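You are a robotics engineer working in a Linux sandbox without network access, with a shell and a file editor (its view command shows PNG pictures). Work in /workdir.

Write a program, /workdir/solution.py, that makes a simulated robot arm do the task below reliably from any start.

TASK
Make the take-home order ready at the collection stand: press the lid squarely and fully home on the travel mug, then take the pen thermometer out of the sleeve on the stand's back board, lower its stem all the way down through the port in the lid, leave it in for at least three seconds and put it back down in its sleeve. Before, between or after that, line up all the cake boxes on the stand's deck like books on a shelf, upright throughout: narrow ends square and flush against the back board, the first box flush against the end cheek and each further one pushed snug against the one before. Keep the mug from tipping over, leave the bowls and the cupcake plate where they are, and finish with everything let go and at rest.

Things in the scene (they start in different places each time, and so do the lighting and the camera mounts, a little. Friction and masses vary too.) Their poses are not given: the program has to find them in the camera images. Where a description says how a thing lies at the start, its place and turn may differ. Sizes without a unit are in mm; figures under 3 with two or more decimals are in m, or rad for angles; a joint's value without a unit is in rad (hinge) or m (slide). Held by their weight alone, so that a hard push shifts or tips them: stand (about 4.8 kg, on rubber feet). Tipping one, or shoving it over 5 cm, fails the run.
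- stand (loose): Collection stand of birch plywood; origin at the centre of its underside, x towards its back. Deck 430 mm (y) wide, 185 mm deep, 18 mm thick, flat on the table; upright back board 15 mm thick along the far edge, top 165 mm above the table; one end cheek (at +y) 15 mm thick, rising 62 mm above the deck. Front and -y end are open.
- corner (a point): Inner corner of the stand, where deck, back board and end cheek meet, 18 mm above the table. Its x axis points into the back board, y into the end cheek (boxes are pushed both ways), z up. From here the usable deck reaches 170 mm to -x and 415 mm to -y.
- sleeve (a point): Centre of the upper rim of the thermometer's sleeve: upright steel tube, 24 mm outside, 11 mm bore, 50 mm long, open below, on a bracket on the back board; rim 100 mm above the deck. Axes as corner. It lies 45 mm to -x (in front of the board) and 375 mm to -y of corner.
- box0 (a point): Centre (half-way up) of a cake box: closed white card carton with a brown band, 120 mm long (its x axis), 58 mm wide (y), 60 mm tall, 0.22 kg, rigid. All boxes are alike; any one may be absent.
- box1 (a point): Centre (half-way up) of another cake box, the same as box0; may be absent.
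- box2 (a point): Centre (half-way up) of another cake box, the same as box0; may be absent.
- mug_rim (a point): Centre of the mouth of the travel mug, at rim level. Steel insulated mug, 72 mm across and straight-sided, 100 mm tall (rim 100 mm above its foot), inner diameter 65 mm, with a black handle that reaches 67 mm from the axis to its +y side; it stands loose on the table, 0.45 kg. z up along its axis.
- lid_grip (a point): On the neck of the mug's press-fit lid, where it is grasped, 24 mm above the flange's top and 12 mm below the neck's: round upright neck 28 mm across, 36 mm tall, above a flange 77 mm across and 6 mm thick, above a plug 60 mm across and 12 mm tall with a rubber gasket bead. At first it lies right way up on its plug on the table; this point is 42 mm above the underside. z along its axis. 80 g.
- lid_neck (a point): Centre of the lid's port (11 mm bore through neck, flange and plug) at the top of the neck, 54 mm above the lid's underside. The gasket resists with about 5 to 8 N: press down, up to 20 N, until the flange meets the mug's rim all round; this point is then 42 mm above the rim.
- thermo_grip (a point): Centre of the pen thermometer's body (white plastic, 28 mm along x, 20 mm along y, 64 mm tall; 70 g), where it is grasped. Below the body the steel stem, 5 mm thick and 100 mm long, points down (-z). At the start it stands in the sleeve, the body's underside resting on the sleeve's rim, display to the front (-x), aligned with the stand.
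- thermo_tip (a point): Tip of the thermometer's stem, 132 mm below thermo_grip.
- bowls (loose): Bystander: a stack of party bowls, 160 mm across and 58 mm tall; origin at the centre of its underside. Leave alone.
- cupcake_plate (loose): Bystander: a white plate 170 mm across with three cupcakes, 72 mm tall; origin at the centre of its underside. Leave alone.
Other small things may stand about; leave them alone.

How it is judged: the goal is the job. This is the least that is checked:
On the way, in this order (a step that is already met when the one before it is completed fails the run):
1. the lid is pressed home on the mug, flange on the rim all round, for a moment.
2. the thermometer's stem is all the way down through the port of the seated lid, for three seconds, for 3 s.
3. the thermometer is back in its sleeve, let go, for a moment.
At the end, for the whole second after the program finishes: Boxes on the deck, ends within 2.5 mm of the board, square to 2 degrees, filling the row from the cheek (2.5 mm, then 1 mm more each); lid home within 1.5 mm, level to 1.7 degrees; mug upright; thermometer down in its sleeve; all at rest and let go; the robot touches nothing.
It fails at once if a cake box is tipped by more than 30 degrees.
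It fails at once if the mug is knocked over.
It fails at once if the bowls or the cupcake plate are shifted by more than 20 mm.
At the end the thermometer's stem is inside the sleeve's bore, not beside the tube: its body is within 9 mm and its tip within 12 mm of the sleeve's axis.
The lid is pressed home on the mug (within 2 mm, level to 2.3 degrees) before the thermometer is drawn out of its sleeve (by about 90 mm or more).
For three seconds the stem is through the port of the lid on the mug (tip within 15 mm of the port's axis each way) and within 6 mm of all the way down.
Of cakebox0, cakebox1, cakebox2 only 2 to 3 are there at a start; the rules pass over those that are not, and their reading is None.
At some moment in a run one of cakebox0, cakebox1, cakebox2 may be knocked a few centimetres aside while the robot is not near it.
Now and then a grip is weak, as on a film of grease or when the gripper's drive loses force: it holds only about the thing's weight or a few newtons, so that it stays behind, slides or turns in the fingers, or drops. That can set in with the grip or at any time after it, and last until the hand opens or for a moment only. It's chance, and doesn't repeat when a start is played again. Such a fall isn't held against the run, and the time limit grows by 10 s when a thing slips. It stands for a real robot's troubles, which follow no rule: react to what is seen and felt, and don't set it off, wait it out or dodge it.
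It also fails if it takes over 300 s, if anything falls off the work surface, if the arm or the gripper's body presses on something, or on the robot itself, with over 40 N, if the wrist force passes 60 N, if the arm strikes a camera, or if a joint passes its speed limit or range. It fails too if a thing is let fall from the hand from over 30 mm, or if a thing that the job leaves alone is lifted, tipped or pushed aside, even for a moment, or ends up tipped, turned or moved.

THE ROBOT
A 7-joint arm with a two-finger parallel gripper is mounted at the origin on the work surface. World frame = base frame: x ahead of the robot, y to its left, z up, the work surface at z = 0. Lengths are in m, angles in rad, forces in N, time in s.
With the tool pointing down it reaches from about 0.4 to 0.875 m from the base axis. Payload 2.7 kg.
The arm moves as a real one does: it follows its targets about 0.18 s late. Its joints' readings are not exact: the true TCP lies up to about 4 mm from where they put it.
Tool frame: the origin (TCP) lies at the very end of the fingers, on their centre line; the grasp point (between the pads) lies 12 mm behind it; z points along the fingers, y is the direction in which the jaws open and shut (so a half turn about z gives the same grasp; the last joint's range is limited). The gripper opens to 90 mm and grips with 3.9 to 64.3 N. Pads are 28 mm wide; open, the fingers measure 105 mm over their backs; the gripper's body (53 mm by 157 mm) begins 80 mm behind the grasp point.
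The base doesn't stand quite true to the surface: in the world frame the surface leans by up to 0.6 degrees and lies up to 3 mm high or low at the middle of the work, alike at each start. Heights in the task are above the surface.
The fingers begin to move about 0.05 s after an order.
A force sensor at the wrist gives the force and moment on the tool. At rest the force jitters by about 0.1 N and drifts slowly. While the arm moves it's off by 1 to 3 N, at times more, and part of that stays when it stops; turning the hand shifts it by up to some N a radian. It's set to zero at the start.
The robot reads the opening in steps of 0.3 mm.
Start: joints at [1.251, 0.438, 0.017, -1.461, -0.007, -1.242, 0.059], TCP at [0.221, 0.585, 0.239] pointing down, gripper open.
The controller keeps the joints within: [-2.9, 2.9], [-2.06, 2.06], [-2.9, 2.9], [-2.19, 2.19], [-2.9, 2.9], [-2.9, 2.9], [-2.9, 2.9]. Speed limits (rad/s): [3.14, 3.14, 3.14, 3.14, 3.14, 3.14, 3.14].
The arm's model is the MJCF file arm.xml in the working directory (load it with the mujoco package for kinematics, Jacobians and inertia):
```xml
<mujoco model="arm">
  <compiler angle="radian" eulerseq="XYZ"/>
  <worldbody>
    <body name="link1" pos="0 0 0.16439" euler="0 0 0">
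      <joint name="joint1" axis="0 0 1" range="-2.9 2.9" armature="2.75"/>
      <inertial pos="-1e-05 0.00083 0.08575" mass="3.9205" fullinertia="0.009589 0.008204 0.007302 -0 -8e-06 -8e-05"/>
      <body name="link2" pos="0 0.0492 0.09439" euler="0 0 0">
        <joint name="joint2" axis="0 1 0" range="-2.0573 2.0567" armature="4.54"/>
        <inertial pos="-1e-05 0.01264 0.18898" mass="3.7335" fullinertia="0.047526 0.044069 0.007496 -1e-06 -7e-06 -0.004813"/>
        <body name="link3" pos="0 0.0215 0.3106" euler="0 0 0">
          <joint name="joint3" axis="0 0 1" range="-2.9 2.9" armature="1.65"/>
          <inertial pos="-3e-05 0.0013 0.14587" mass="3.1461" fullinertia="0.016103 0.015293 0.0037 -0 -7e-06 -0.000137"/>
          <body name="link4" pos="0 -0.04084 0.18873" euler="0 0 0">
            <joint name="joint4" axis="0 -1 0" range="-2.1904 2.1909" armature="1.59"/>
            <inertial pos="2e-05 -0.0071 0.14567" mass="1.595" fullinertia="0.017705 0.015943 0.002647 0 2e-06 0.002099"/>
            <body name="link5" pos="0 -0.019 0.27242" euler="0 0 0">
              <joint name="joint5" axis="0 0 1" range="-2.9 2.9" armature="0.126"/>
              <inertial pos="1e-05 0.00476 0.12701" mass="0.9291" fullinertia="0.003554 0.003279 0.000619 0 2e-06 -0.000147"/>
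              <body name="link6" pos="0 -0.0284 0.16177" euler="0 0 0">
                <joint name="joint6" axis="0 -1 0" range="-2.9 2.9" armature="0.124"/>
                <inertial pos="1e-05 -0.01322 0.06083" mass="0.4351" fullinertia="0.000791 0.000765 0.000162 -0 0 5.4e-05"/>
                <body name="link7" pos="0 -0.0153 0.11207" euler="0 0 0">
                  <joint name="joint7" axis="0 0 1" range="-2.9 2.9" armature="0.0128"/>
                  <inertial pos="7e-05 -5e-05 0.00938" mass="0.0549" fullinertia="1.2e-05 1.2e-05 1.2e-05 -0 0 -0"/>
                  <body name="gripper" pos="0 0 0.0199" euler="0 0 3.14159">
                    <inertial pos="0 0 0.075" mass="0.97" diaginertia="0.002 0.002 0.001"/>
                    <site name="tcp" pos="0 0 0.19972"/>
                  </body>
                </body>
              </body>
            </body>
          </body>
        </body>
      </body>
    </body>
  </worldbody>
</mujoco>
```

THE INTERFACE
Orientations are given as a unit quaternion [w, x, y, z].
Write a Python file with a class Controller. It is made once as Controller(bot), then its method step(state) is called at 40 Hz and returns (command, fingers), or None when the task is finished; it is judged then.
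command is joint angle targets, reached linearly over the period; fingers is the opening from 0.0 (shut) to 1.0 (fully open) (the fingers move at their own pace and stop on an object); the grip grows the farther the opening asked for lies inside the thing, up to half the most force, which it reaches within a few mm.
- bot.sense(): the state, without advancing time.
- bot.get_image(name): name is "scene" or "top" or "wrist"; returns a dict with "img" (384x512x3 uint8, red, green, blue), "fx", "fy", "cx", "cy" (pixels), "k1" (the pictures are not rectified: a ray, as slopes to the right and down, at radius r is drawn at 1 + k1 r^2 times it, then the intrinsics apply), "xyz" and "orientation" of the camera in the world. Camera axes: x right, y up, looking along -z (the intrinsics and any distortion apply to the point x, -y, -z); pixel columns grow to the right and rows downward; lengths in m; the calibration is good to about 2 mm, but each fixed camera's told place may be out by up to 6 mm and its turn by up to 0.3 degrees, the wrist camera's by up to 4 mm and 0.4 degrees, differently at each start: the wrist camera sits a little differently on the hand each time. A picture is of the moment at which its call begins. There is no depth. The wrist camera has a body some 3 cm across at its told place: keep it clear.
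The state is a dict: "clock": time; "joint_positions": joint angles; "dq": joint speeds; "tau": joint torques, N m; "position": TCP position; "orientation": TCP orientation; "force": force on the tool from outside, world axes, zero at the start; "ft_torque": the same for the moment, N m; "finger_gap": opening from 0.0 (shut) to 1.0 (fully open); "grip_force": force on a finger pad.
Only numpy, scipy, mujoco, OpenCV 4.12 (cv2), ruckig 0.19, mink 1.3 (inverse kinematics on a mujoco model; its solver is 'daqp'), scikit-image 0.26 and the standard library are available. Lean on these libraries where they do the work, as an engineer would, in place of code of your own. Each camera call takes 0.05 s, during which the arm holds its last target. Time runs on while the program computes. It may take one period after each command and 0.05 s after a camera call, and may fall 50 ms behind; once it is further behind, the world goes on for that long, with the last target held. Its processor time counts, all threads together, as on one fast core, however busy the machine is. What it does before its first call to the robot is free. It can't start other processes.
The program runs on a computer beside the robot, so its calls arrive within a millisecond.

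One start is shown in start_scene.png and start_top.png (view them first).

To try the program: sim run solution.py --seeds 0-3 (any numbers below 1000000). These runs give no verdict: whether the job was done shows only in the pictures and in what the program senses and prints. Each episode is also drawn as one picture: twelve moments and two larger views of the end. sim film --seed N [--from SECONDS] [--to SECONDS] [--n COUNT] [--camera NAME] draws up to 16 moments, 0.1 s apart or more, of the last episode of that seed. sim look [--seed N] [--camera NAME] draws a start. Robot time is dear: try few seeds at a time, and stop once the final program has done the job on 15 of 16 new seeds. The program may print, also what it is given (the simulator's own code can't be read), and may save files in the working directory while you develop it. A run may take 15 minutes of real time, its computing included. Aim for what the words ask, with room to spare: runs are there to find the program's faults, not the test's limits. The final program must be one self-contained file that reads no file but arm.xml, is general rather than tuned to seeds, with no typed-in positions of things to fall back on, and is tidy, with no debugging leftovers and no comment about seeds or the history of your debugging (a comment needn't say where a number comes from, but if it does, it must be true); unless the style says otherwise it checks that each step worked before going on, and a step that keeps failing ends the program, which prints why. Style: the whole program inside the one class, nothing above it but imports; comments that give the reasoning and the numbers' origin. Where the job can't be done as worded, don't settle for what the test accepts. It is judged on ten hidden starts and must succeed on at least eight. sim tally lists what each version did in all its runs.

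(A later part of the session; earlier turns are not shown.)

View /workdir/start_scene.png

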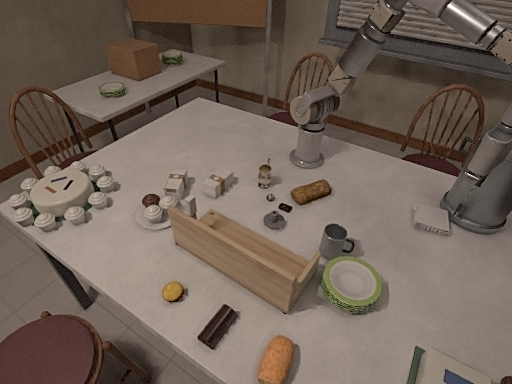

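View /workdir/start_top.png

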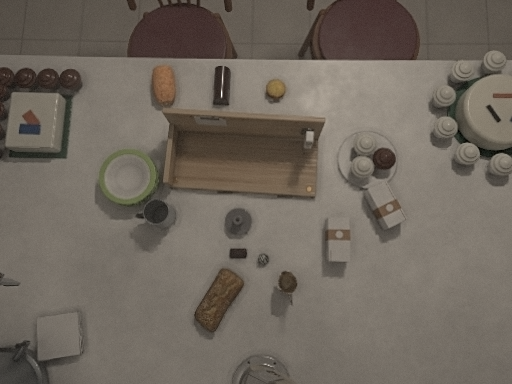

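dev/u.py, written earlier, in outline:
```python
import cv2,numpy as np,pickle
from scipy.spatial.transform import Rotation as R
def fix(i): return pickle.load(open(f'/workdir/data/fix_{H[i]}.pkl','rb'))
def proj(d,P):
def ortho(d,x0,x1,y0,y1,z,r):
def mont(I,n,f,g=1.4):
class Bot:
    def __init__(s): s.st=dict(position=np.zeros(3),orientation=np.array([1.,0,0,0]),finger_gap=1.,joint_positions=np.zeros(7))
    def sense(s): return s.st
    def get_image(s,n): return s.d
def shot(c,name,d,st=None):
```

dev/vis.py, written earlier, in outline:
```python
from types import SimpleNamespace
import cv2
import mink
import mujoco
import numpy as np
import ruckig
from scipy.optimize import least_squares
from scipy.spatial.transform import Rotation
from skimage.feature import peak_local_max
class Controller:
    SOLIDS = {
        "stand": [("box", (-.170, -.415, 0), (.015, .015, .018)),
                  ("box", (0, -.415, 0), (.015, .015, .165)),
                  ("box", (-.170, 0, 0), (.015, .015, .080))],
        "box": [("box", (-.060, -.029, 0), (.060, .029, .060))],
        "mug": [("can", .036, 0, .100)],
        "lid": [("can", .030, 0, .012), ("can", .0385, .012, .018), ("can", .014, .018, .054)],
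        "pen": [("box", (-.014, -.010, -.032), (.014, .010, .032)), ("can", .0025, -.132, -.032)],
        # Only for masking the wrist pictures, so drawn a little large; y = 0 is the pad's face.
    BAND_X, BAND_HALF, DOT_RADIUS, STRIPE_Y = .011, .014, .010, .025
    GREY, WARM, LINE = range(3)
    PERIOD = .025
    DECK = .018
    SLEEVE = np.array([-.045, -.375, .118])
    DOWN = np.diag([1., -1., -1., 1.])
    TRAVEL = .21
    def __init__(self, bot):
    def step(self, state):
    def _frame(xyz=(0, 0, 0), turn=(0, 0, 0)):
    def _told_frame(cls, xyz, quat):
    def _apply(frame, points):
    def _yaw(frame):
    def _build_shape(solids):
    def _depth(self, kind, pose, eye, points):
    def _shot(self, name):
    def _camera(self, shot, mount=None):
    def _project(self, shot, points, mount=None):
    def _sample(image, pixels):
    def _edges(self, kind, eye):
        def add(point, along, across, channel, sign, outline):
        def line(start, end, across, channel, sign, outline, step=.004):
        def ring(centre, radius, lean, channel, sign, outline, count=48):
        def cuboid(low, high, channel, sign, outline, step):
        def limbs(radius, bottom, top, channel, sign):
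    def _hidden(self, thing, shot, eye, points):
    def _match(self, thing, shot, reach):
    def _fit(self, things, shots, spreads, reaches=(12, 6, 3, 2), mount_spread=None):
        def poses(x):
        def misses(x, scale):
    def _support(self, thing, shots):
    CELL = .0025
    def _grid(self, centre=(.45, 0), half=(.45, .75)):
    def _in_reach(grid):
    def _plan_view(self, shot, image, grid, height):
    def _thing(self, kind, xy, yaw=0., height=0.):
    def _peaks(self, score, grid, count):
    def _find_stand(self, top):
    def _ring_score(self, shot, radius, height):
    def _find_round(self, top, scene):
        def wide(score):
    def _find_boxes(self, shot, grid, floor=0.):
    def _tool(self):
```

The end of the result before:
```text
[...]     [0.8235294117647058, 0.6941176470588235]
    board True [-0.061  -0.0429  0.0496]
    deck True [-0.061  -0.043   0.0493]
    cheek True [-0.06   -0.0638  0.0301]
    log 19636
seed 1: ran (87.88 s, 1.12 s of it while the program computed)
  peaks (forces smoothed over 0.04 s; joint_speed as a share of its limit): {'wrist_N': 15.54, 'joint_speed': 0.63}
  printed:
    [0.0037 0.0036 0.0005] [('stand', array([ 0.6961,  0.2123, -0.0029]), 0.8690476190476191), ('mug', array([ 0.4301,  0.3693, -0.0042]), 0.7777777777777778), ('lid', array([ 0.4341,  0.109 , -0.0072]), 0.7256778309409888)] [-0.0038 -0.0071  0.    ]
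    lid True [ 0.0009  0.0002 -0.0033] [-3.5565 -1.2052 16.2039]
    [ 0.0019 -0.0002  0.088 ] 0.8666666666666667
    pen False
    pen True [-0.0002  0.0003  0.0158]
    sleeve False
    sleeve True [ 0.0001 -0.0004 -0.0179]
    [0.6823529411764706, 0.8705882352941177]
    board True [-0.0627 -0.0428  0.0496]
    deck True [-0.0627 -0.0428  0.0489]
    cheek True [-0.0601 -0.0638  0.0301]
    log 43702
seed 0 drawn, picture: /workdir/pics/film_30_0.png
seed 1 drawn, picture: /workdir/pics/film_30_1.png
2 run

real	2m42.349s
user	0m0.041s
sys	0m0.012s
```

```bash
cd /workdir/dev; cat >> u.py <<'E'
def run(h):
    return pickle.load(open(f'/workdir/data/run_{H[h] if h<24 else h}.pkl','rb'))
def lab(im,t):
    im=im.copy(); cv2.putText(im,t,(4,16),0,.55,(255,255,0),1,cv2.LINE_AA); return im
def plot(L,t0,t1,cols,f='../m2.png',W=1700,h=200):
    L=L[(L[:,0]>=t0)&(L[:,0]<=t1)]; out=[]
    for cs in cols:
        im=np.full((h,W,3),255,np.uint8); Y=L[:,cs]; lo,hi=Y.min(),Y.max()+1e-9
        for k,t in enumerate(np.linspace(t0,t1,11)): cv2.line(im,(k*W//10,0),(k*W//10,h),(220,)*3); cv2.putText(im,f'{t:.1f}',(k*W//10,h-3),0,.4,(0,0,0))
        for y,c in zip(Y.T,[(0,0,255),(0,160,0),(255,0,0)]):
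            cv2.polylines(im,[np.c_[(L[:,0]-t0)/(t1-t0)*W,h-15-(y-lo)/(hi-lo)*(h-30)].astype(np.int32)],False,c,1,cv2.LINE_AA)
        cv2.putText(im,f'{cs} {lo:.4f}..{hi:.4f}',(5,12),0,.45,(0,0,0)); out.append(im)
    cv2.imwrite(f,np.vstack(out))
E
python -c "
from u import *
S,L=run(0)
mont([lab(s[2]['img'],f'{i} t={s[1][\"clock\"]:.1f}') for i,s in enumerate(S)][12:],5,'../m.png',1.3)
plot(L,0,88,[[3,6],[7,8],[9],[10,12],[11]])
"
```

View /workdir/m.png

View /workdir/m2.png

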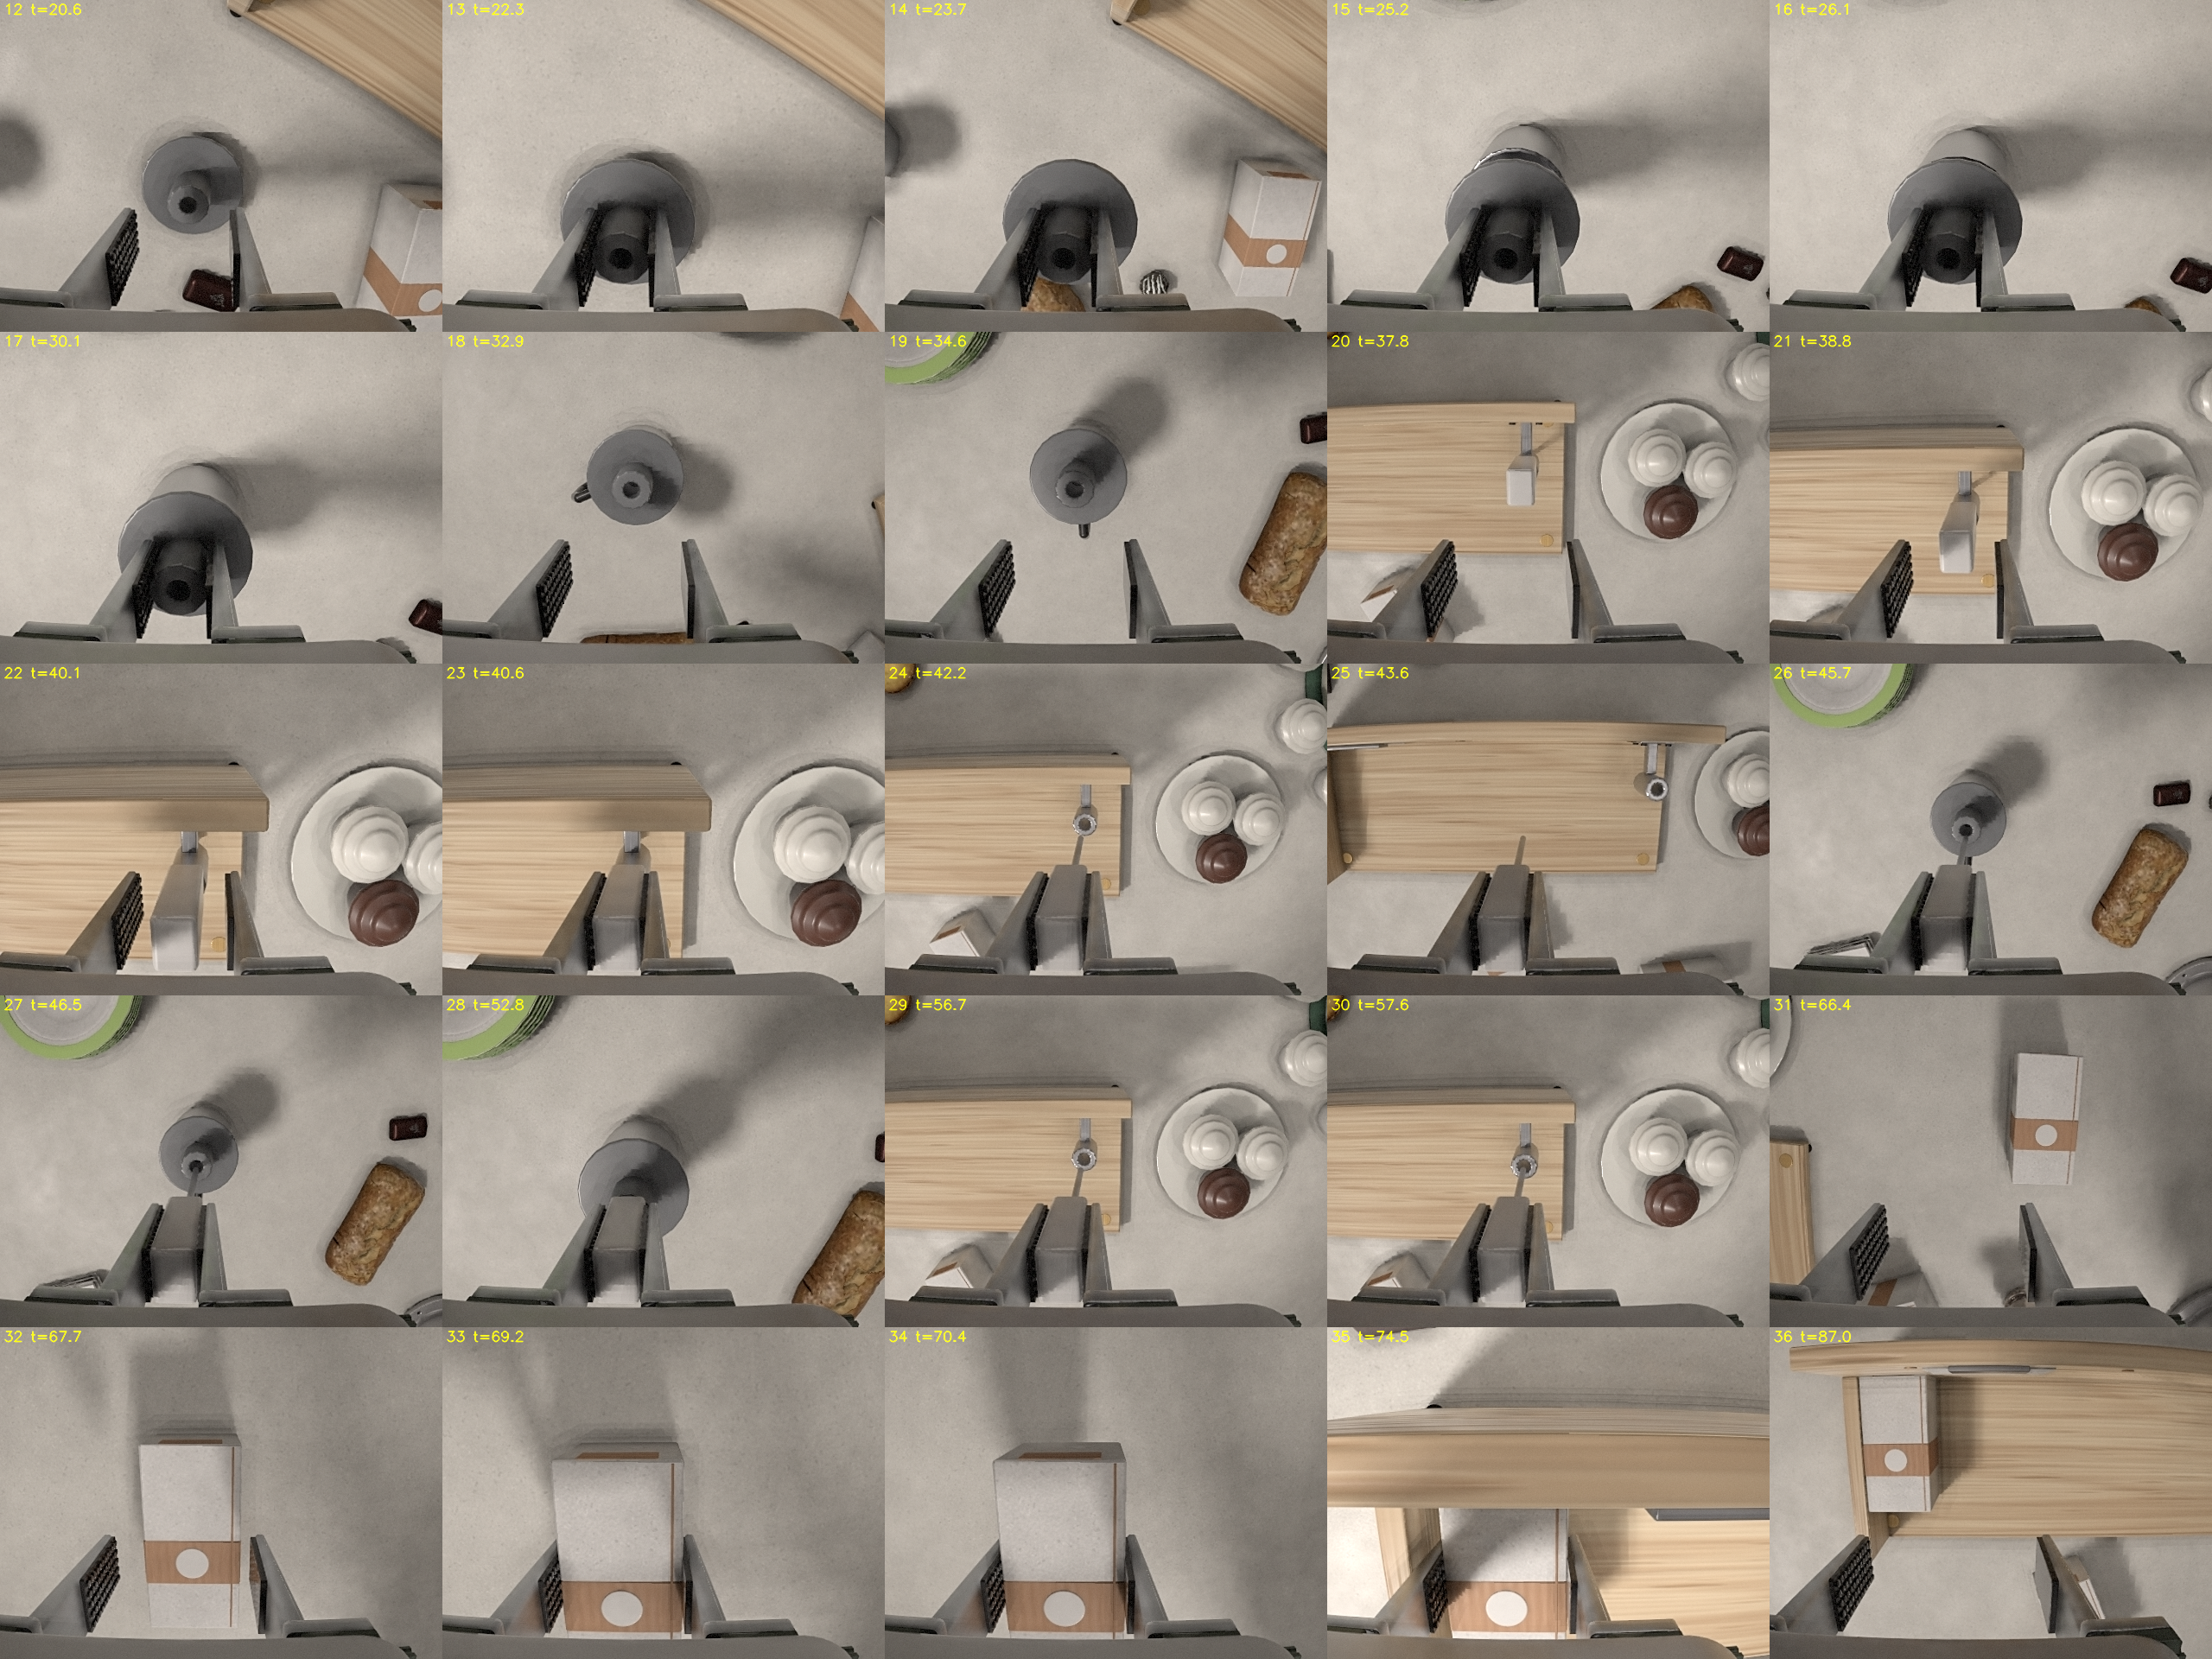

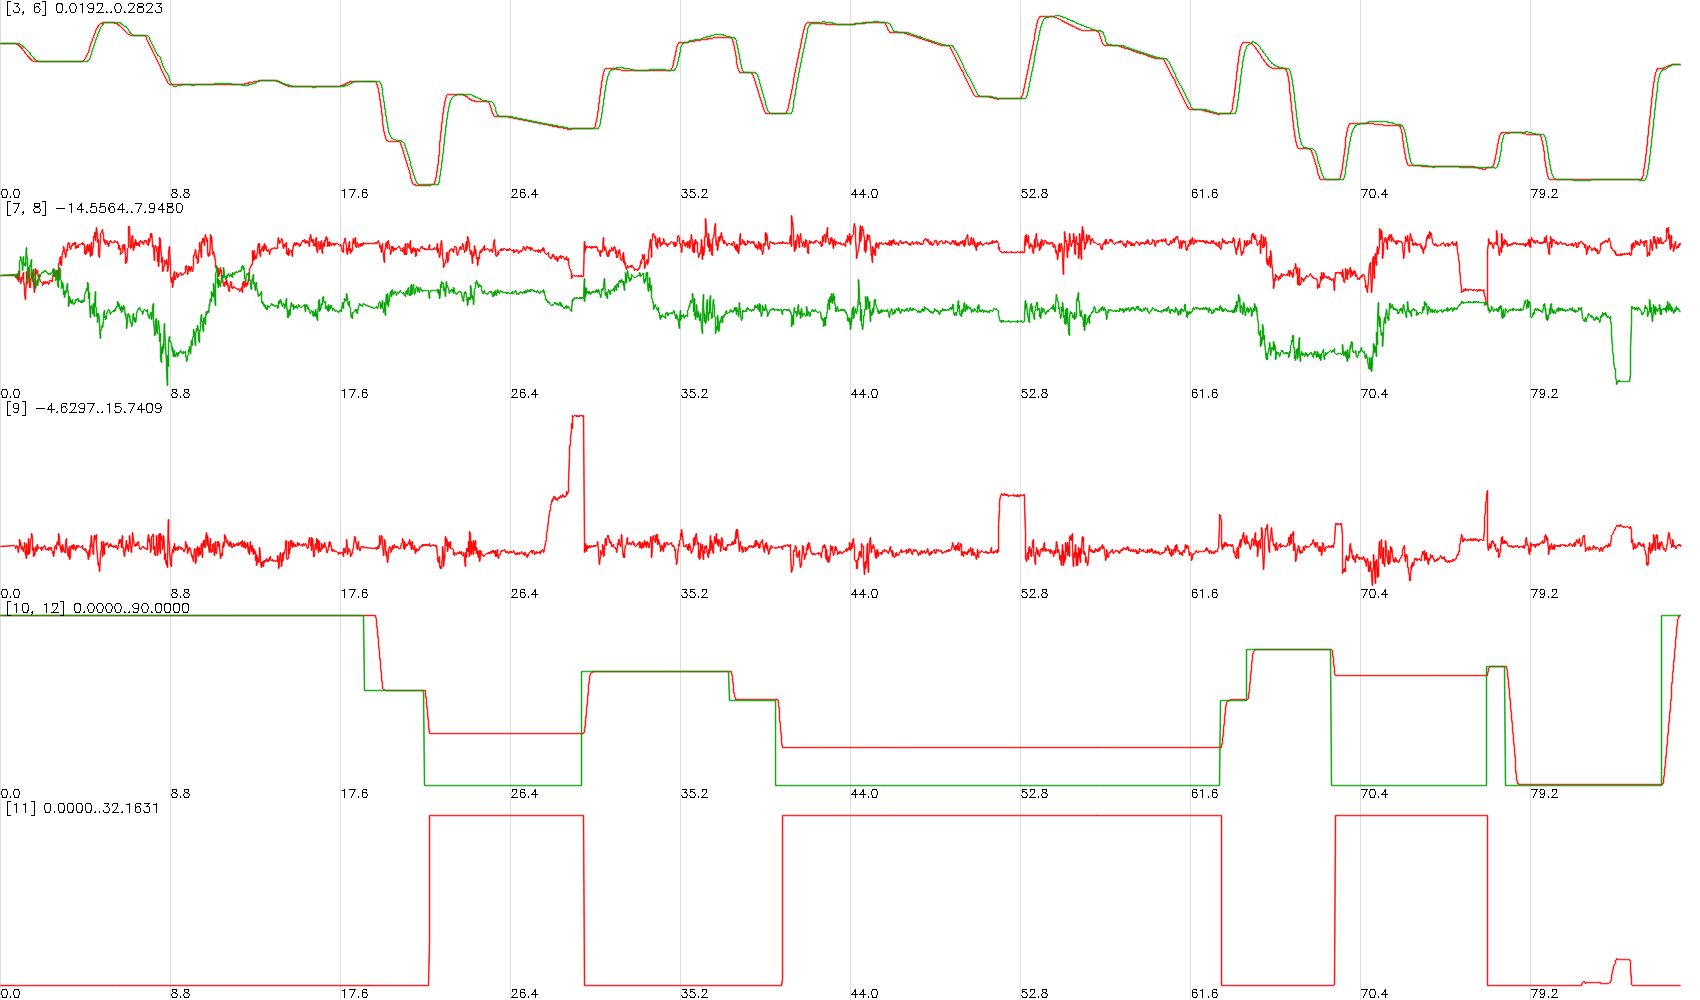

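```bash
cd /workdir/dev; python -c "
from u import *
I=[]
for h in (0,1):
  S,L=run(h)
  for i in (21,24,25,26,27,30): I.append(cv2.resize(S[i][2]['img'][130:350,150:280],None,fx=2.8,fy=2.8,interpolation=cv2.INTER_CUBIC))
mont(I,6,'../m.png',1.4)
S,L=run(0)
print(L[(L[:,0]>27.6)&(L[:,0]<29.9)][::3][:,[0,3,6,7,8,9]])
print(L[(L[:,0]>81.8)&(L[:,0]<84.2)][::4][:,[0,2,5,7,8,9,11]])
"
```

View /workdir/m.png

```text
[[27.625   0.1165  0.1176  3.2816 -2.1136 -0.526 ]
 [27.7     0.116   0.1172  3.2949 -2.1674 -0.9062]
 [27.775   0.1156  0.1167  3.1976 -2.2055 -0.8048]
 [27.85    0.1151  0.1163  2.9227 -2.2207 -0.7069]
 [27.925   0.1147  0.1158  3.2113 -2.3504 -0.8219]
 [28.      0.1142  0.1154  3.21   -2.1968 -0.6556]
 [28.075   0.1138  0.1149  3.3126 -2.2047 -0.391 ]
 [28.15    0.1133  0.1145  3.5845 -2.32   -0.763 ]
 [28.225   0.1129  0.114   2.8933 -2.8139  0.3665]
 [28.3     0.1124  0.1136  2.7799 -3.1896  1.4874]
 [28.375   0.112   0.1133  3.0024 -3.5008  2.9319]
 [28.45    0.1115  0.113   2.2594 -3.5938  4.005 ]
 [28.525   0.1111  0.1127  2.2388 -3.9719  5.1876]
 [28.6     0.1106  0.1123  2.4409 -3.8603  5.4238]
 [28.675   0.1102  0.1118  2.4681 -3.9003  5.9906]
 [28.75    0.1097  0.1114  2.113  -3.8078  5.8272]
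 [28.825   0.1093  0.1109  2.0781 -3.9064  5.5635]
 [28.9     0.1088  0.1105  2.1618 -4.0193  5.8087]
 [28.975   0.1084  0.11    2.4824 -3.6695  5.7922]
 [29.05    0.1079  0.1096  2.2323 -3.8431  5.9147]
 [29.125   0.1075  0.1092  2.4543 -4.1106  6.1795]
 [29.2     0.107   0.1087  2.2524 -4.3789  6.0001]
 [29.275   0.1066  0.1083  2.2181 -4.2219  6.0243]
 [29.35    0.1061  0.1078  2.2126 -4.0389  6.5153]
 [29.425   0.1057  0.1074  2.1571 -4.2009  6.5573]
 [29.5     0.1052  0.1072  0.8743 -4.3874 12.0282]
 [29.575   0.1048  0.1072  0.3339 -4.8469 14.0603]
 [29.65    0.1072  0.1072 -0.0062 -3.5144 15.6912]
 [29.725   0.1072  0.1072 -0.1212 -3.0662 15.7246]
 [29.8     0.1072  0.1072 -0.2196 -3.1341 15.7387]
 [29.875   0.1072  0.1072 -0.1418 -2.9546 15.6796]]
[[ 81.825    0.0497   0.0477   4.4996  -4.4352  -0.0158   0.    ]
 [ 81.925    0.0507   0.0485   4.212   -5.7783   0.9658   0.5496]
 [ 82.025    0.0517   0.0493   3.5796  -6.1809   0.835    0.5924]
 [ 82.125    0.0527   0.0504   2.8666  -5.9732  -0.2371   0.5342]
 [ 82.225    0.0537   0.0516   3.4283  -5.1383  -0.3041   0.4249]
 [ 82.325    0.0547   0.0527   3.6947  -5.3838  -0.2399   0.3946]
 [ 82.425    0.0557   0.0538   3.2805  -5.437   -0.4031   0.3859]
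 [ 82.525    0.0567   0.0548   3.4142  -6.0157  -0.1718   0.3973]
 [ 82.625    0.0577   0.0558   3.3487  -5.5022  -0.2519   0.4422]
 [ 82.725    0.0587   0.0568   3.0317  -5.8126  -0.3025   0.526 ]
 [ 82.825    0.0597   0.0578   3.4334  -6.0359  -0.251    0.4476]
 [ 82.925    0.0607   0.0589   4.1042  -5.6859  -0.5174   0.283 ]
 [ 83.025    0.0617   0.06     4.4344  -5.4003  -0.2204   0.253 ]
 [ 83.125    0.0627   0.061    4.5538  -5.0147   0.1129   0.3088]
 [ 83.225    0.0637   0.062    4.3307  -5.5649  -0.14     0.3545]
 [ 83.325    0.0647   0.063    4.5426  -5.7291   0.1492   0.4001]
 [ 83.425    0.0657   0.0637   3.6228  -8.011    1.3162   1.8864]
 [ 83.525    0.0667   0.0638   3.2392 -11.4296   1.8267   3.5259]
 [ 83.625    0.0677   0.0638   3.0581 -13.1876   2.2429   4.3047]
 [ 83.725    0.0638   0.0638   2.6625 -14.0407   2.533    4.8869]
 [ 83.825    0.0638   0.0638   2.6519 -14.0291   2.4523   4.8231]
 [ 83.925    0.0638   0.0638   2.7098 -14.0533   2.4174   4.8381]
 [ 84.025    0.0638   0.0638   2.778  -14.1357   2.3032   4.8404]
 [ 84.125    0.0638   0.0638   2.7071 -14.0582   2.3038   4.8433]]
```

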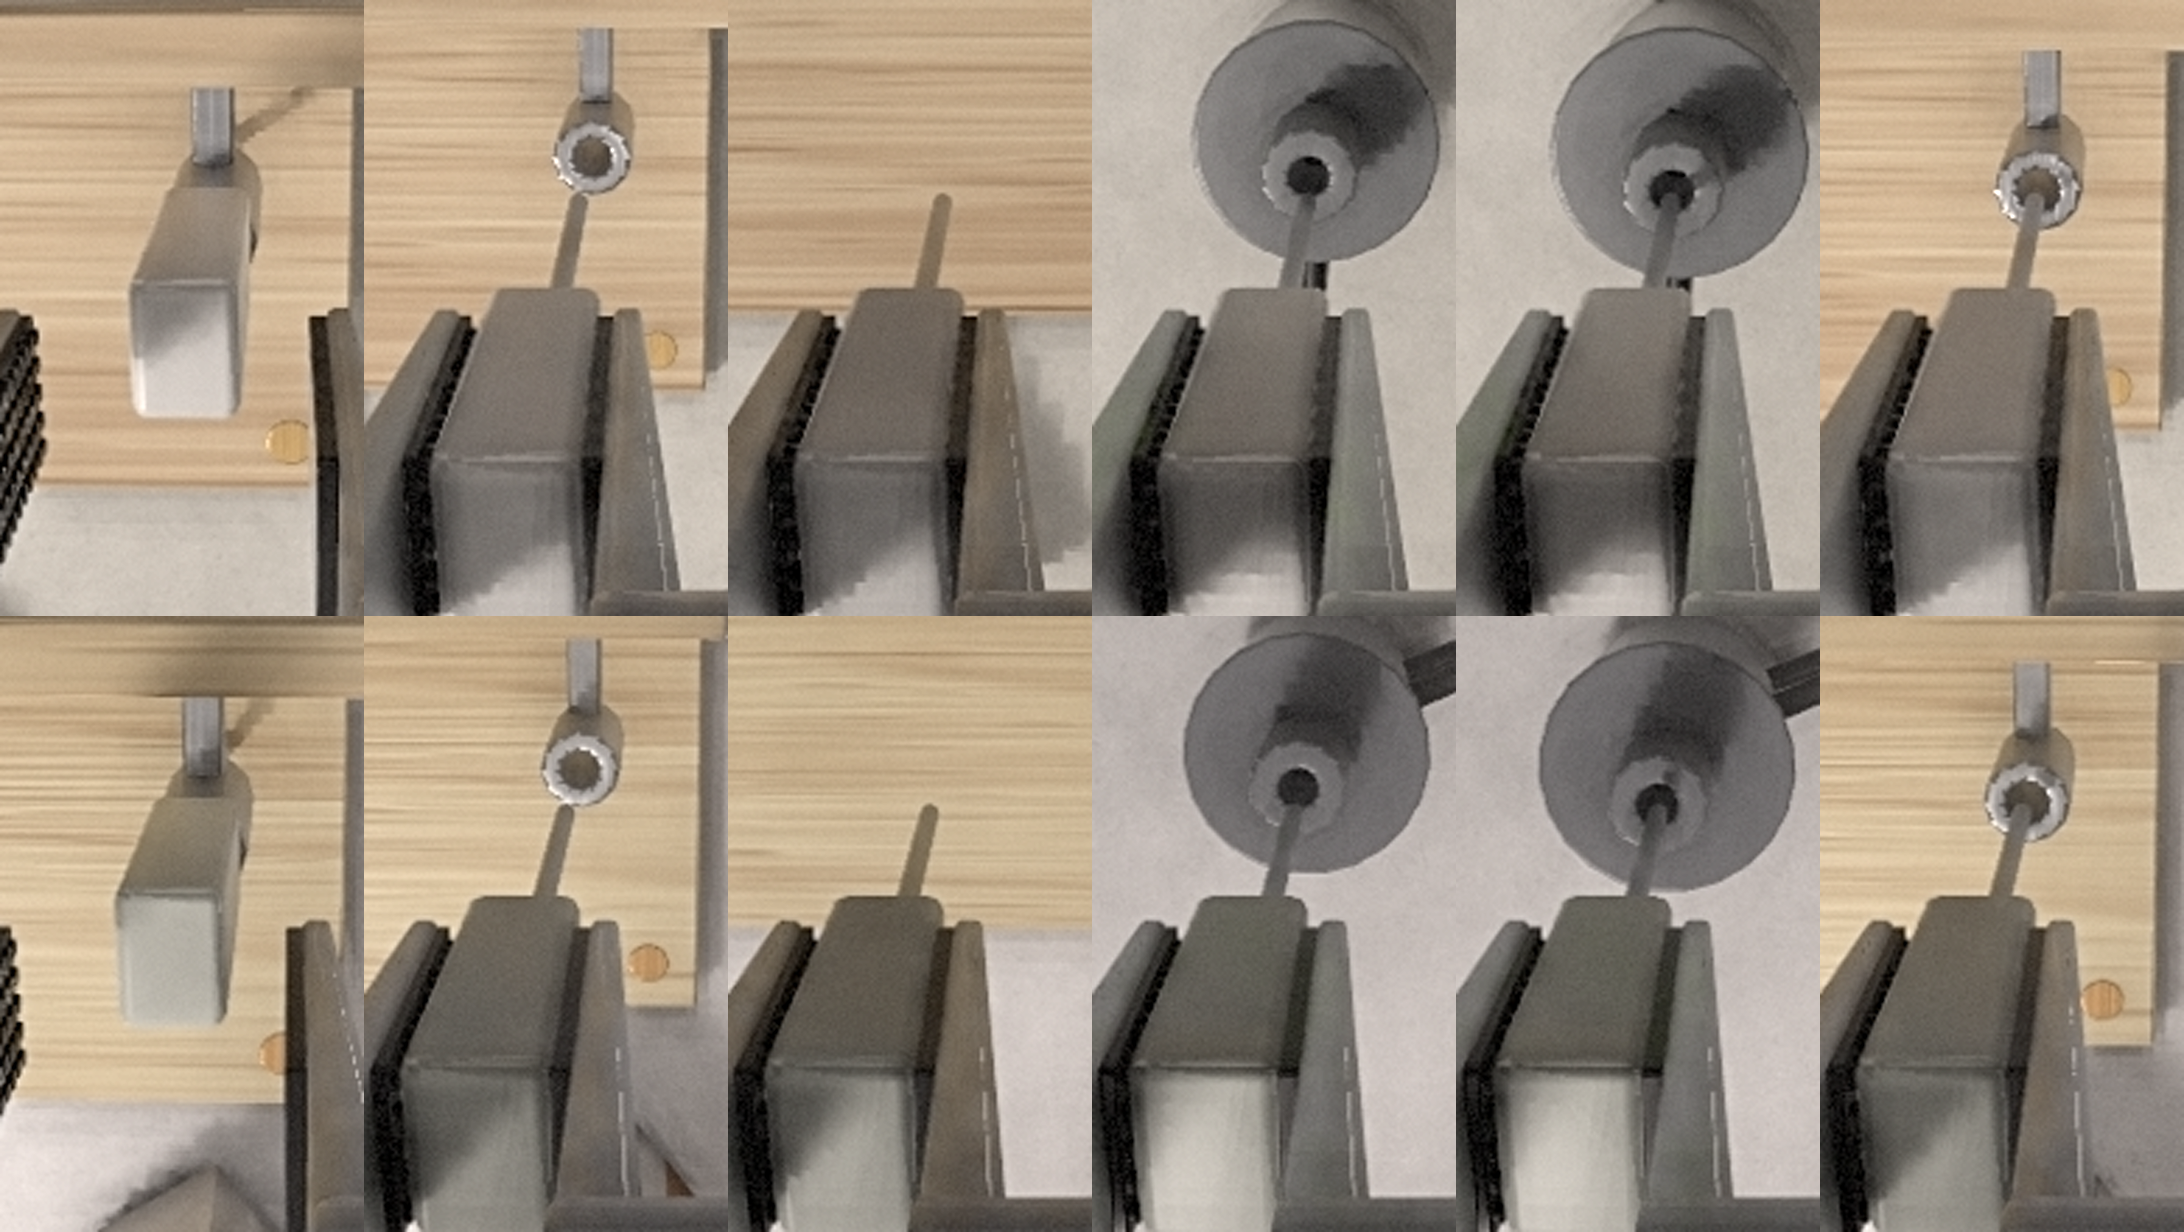

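```bash
cd /workdir; cat > dev/t3.py <<'E'
import sys; sys.path.insert(0,'dev')
from u import *; from vis import Controller; import mujoco
from types import SimpleNamespace as NS
from scipy.optimize import least_squares
M=mujoco.MjModel.from_xml_path('arm.xml'); Dd=mujoco.MjData(M)
def fk(q):
    Dd.qpos[:]=q; mujoco.mj_kinematics(M,Dd); T=np.eye(4); T[:3,:3]=Dd.site_xmat[0].reshape(3,3); T[:3,3]=Dd.site_xpos[0]; return T
for h in (0,1):
    S,L=run(h); c=Controller(Bot()); c.mount=S[12][4]; c.things=[NS(kind=k,pose=p) for k,p in S[12][3]]
    sh=[shot(c,'wrist',s[2],s[1]) for s in S[2:13]]
    D,_=pickle.load(open(f'data/sw_{H[h]}.pkl','rb')); sh2=[shot(c,'wrist',d[1],d[0]) for d in D]
    for name,shots in (('survey',sh),('all',sh+sh2)):
      ms=[(i,c._match(t,s,3)) for i,t in enumerate(c.things) for s in shots]; ms=[(i,m) for i,m in ms if len(m.local)]
      for J,B in ((0,0),(0,1),(1,0),(1,1)):
        def f(x):
            mount=c.mount@c._frame(x[:3],x[3:6]); r=[]
            for i,m in ms:
                p=x[6+6*i:12+6*i]; P=c.things[i].pose@c._frame(p[:3],p[3:]*(1,1,i==0))
                q=m.shot.st['joint_positions']; s=NS(**vars(m.shot)); s.told=fk(q+J*x[24:31])@np.linalg.inv(fk(q))@m.shot.told
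                l=m.local.copy(); b=0
                if B:
                    if i==0: l[:,2]+=(l[:,2]<.001)*x[31]; b=x[32]*1000
                    if i==1: b=np.where(l[:,2]>.099,x[33],x[34])*1000
                    if i==2: b=np.where(l[:,2]>.05,x[35],x[36])*1000
                r.append(((c._project(s,c._apply(P,l),mount)-m.pixel)*m.normal).sum(1)+b)
            return np.r_[np.concatenate(r),x/.01*.3]
        o=least_squares(f,np.zeros(37),loss='soft_l1',f_scale=.3,x_scale=1e-3); x=o.x
        mt=c.mount@c._frame(x[:3],x[3:6])
        print(h,name,J,B,'cost %.0f med %.3f'%(o.cost,np.median(abs(o.fun))),mt[:3,3]*1e3,R.from_matrix(mt[:3,:3]).as_rotvec()*1e3,'z',[round(1e3*(c.things[i].pose[2,3]+x[8+6*i]),1) for i in range(3)])
        print('        ',(x[24:31]*1e3).round(1),(x[31:]*1e3).round(2),'tilt',[(R.from_matrix((c.things[i].pose@c._frame(turn=x[9+6*i:12+6*i]))[:3,:3]).as_matrix()[:2,2]*1e3).round(1) for i in range(3)])
E
OMP_NUM_THREADS=1 python dev/t3.py
```

```text
0 survey 0 0 cost 225 med 0.520 [0.5464 4.0526 0.7553] [-2.0531  1.0862  1.9757] z [np.float64(-2.2), np.float64(-5.3), np.float64(-6.8)]
         [0. 0. 0. 0. 0. 0. 0.] [0. 0. 0. 0. 0. 0.] tilt [array([-7.8,  2.3]), array([ 0.1, -4.3]), array([-8. , -3.7])]
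0 survey 0 1 cost 194 med 0.433 [0.3028 4.0875 0.922 ] [-2.1882  0.3406  1.4916] z [np.float64(-4.1), np.float64(-5.7), np.float64(-6.4)]
         [ 0. -0.  0. -0.  0.  0.  0.] [ 2.9   0.09  0.75 -0.58  0.43 -0.25] tilt [array([-5.3,  5.5]), array([-9.9, 14.4]), array([-6. , -2.2])]
0 survey 1 0 cost 184 med 0.357 [-1.1674  2.7666  1.2198] [ 1.1885 -3.9835  3.7741] z [np.float64(1.3), np.float64(-2.3), np.float64(-3.5)]
         [ 1.3 -4.1 -4.4 -0.7  4.5 -3.1 -3.3] [0. 0. 0. 0. 0. 0.] tilt [array([-12.4,   0.8]), array([-2.3, -4.3]), array([-12.2,  -2.5])]
0 survey 1 1 cost 143 med 0.261 [-1.957   2.7885  0.5218] [ 1.0559 -6.1214  3.5525] z [np.float64(-0.1), np.float64(-1.9), np.float64(-1.5)]
         [ 2.1 -7.8 -5.8 -4.2  5.  -3.2 -3.6] [ 2.95 -0.35  0.35 -0.6   0.35 -0.62] tilt [array([-7. ,  2.8]), array([-11.2,  11. ]), array([-5.7,  1.4])]
0 all 0 0 cost 389 med 0.497 [0.1207 3.7142 0.2313] [-1.3236 -0.5677  1.9853] z [np.float64(-3.3), np.float64(-5.4), np.float64(-6.7)]
         [0. 0. 0. 0. 0. 0. 0.] [0. 0. 0. 0. 0. 0.] tilt [array([-8. ,  3.2]), array([ 6.7, -4.3]), array([-8.3,  1.3])]
0 all 0 1 cost 340 med 0.423 [-0.3116  3.8204  0.2227] [-1.5781 -1.7663  1.7573] z [np.float64(-4.5), np.float64(-6.2), np.float64(-6.2)]
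         [ 0. -0.  0.  0.  0.  0.  0.] [ 2.92  0.11  0.82 -0.2   0.34 -0.46] tilt [array([-7.1,  4.6]), array([-10.4,   9.9]), array([-3.2,  3.9])]
0 all 1 0 cost 325 med 0.366 [-1.4448  2.6618  0.3364] [ 1.4916 -4.7483  3.3632] z [np.float64(0.6), np.float64(-1.9), np.float64(-3.1)]
         [103.4  -6.4   4.4  -2.9   4.2  -3.4  -3.3] [0. 0. 0. 0. 0. 0.] tilt [array([-10.2,  -3.6]), array([ 0.8, -4.5]), array([-8.8, -0.7])]
0 all 1 1 cost 266 med 0.284 [-1.7286  2.777   0.3637] [ 1.1577 -5.4581  3.2472] z [np.float64(-2.1), np.float64(-3.0), np.float64(-3.0)]
         [-0.2 -4.6 -1.6 -3.   4.4 -3.2 -3.3] [ 3.35 -0.17  0.4  -0.48  0.32 -0.64] tilt [array([-5.9,  1. ]), array([-8.2,  9. ]), array([-2.3,  3.4])]
1 survey 0 0 cost 208 med 0.462 [4.3058 3.7578 0.3592] [-2.4474  2.116   5.896 ] z [np.float64(-3.7), np.float64(-4.2), np.float64(-7.5)]
         [0. 0. 0. 0. 0. 0. 0.] [0. 0. 0. 0. 0. 0.] tilt [array([-7.2,  5.4]), array([19.9,  8.5]), array([-11.8,   1.9])]
1 survey 0 1 cost 185 med 0.422 [3.5891 3.6261 0.0108] [-2.1535  0.2529  5.1417] z [np.float64(-4.5), np.float64(-5.5), np.float64(-7.1)]
         [-0. -0. -0.  0. -0.  0. -0.] [ 0.61 -0.3   0.48 -0.64  0.4  -0.4 ] tilt [array([-4.8,  6.7]), array([8. , 5.6]), array([-8.3,  2.7])]
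1 survey 1 0 cost 168 med 0.340 [3.2501 2.4654 0.2597] [ 0.84   -0.6512  6.7783] z [np.float64(1.3), np.float64(1.3), np.float64(-2.4)]
         [-132.8   -7.9   -6.    -2.     4.3   -3.6   -2.6] [0. 0. 0. 0. 0. 0.] tilt [array([-11.1,   0. ]), array([16.,  5.]), array([-14.5,   1.1])]
1 survey 1 1 cost 125 med 0.237 [2.164  2.2152 0.2297] [ 1.2599 -3.4809  6.1032] z [np.float64(-2.0), np.float64(-2.6), np.float64(-3.1)]
         [ 2.7 -3.8 -7.9 -1.7  4.9 -3.4 -2.9] [ 1.66 -0.69  0.32 -1.    0.37 -0.72] tilt [array([-2.2,  3.4]), array([1.8, 1.1]), array([-6.1,  2. ])]
1 all 0 0 cost 370 med 0.407 [4.0367 3.4213 0.1245] [-1.6478  1.4899  4.2502] z [np.float64(-4.4), np.float64(-5.0), np.float64(-6.9)]
         [0. 0. 0. 0. 0. 0. 0.] [0. 0. 0. 0. 0. 0.] tilt [array([-3.7,  1.1]), array([12. , -9.4]), array([-12.5,   2.6])]
1 all 0 1 cost 324 med 0.382 [ 3.6266  3.3661 -0.0975] [-1.5798  0.4904  4.005 ] z [np.float64(-5.1), np.float64(-6.4), np.float64(-6.5)]
         [ 0. -0.  0. -0.  0. -0. -0.] [ 1.28 -0.1   0.65 -0.56  0.33 -0.45] tilt [array([-2.6,  2.3]), array([1.1, 3.1]), array([-6.1,  4.2])]
1 all 1 0 cost 309 med 0.333 [2.8349 2.3596 0.0596] [ 1.3467 -1.5746  5.7662] z [np.float64(1.9), np.float64(0.6), np.float64(-2.1)]
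         [113.2 -10.3   1.1  -3.    3.7  -3.7  -2. ] [0. 0. 0. 0. 0. 0.] tilt [array([-8.9, -3.2]), array([ 5.9, -9. ]), array([-14.5,  -2. ])]
1 all 1 1 cost 231 med 0.238 [2.3892 2.2583 0.2945] [ 1.2626 -2.6562  5.7106] z [np.float64(-3.1), np.float64(-3.5), np.float64(-3.2)]
         [ 1.1 -4.5 -4.6 -2.6  4.5 -3.1 -2.2] [ 4.34 -0.18  0.49 -0.7   0.34 -0.64] tilt [array([-2.3,  1.5]), array([-5.1,  2.4]), array([-5.3,  1.4])]
```

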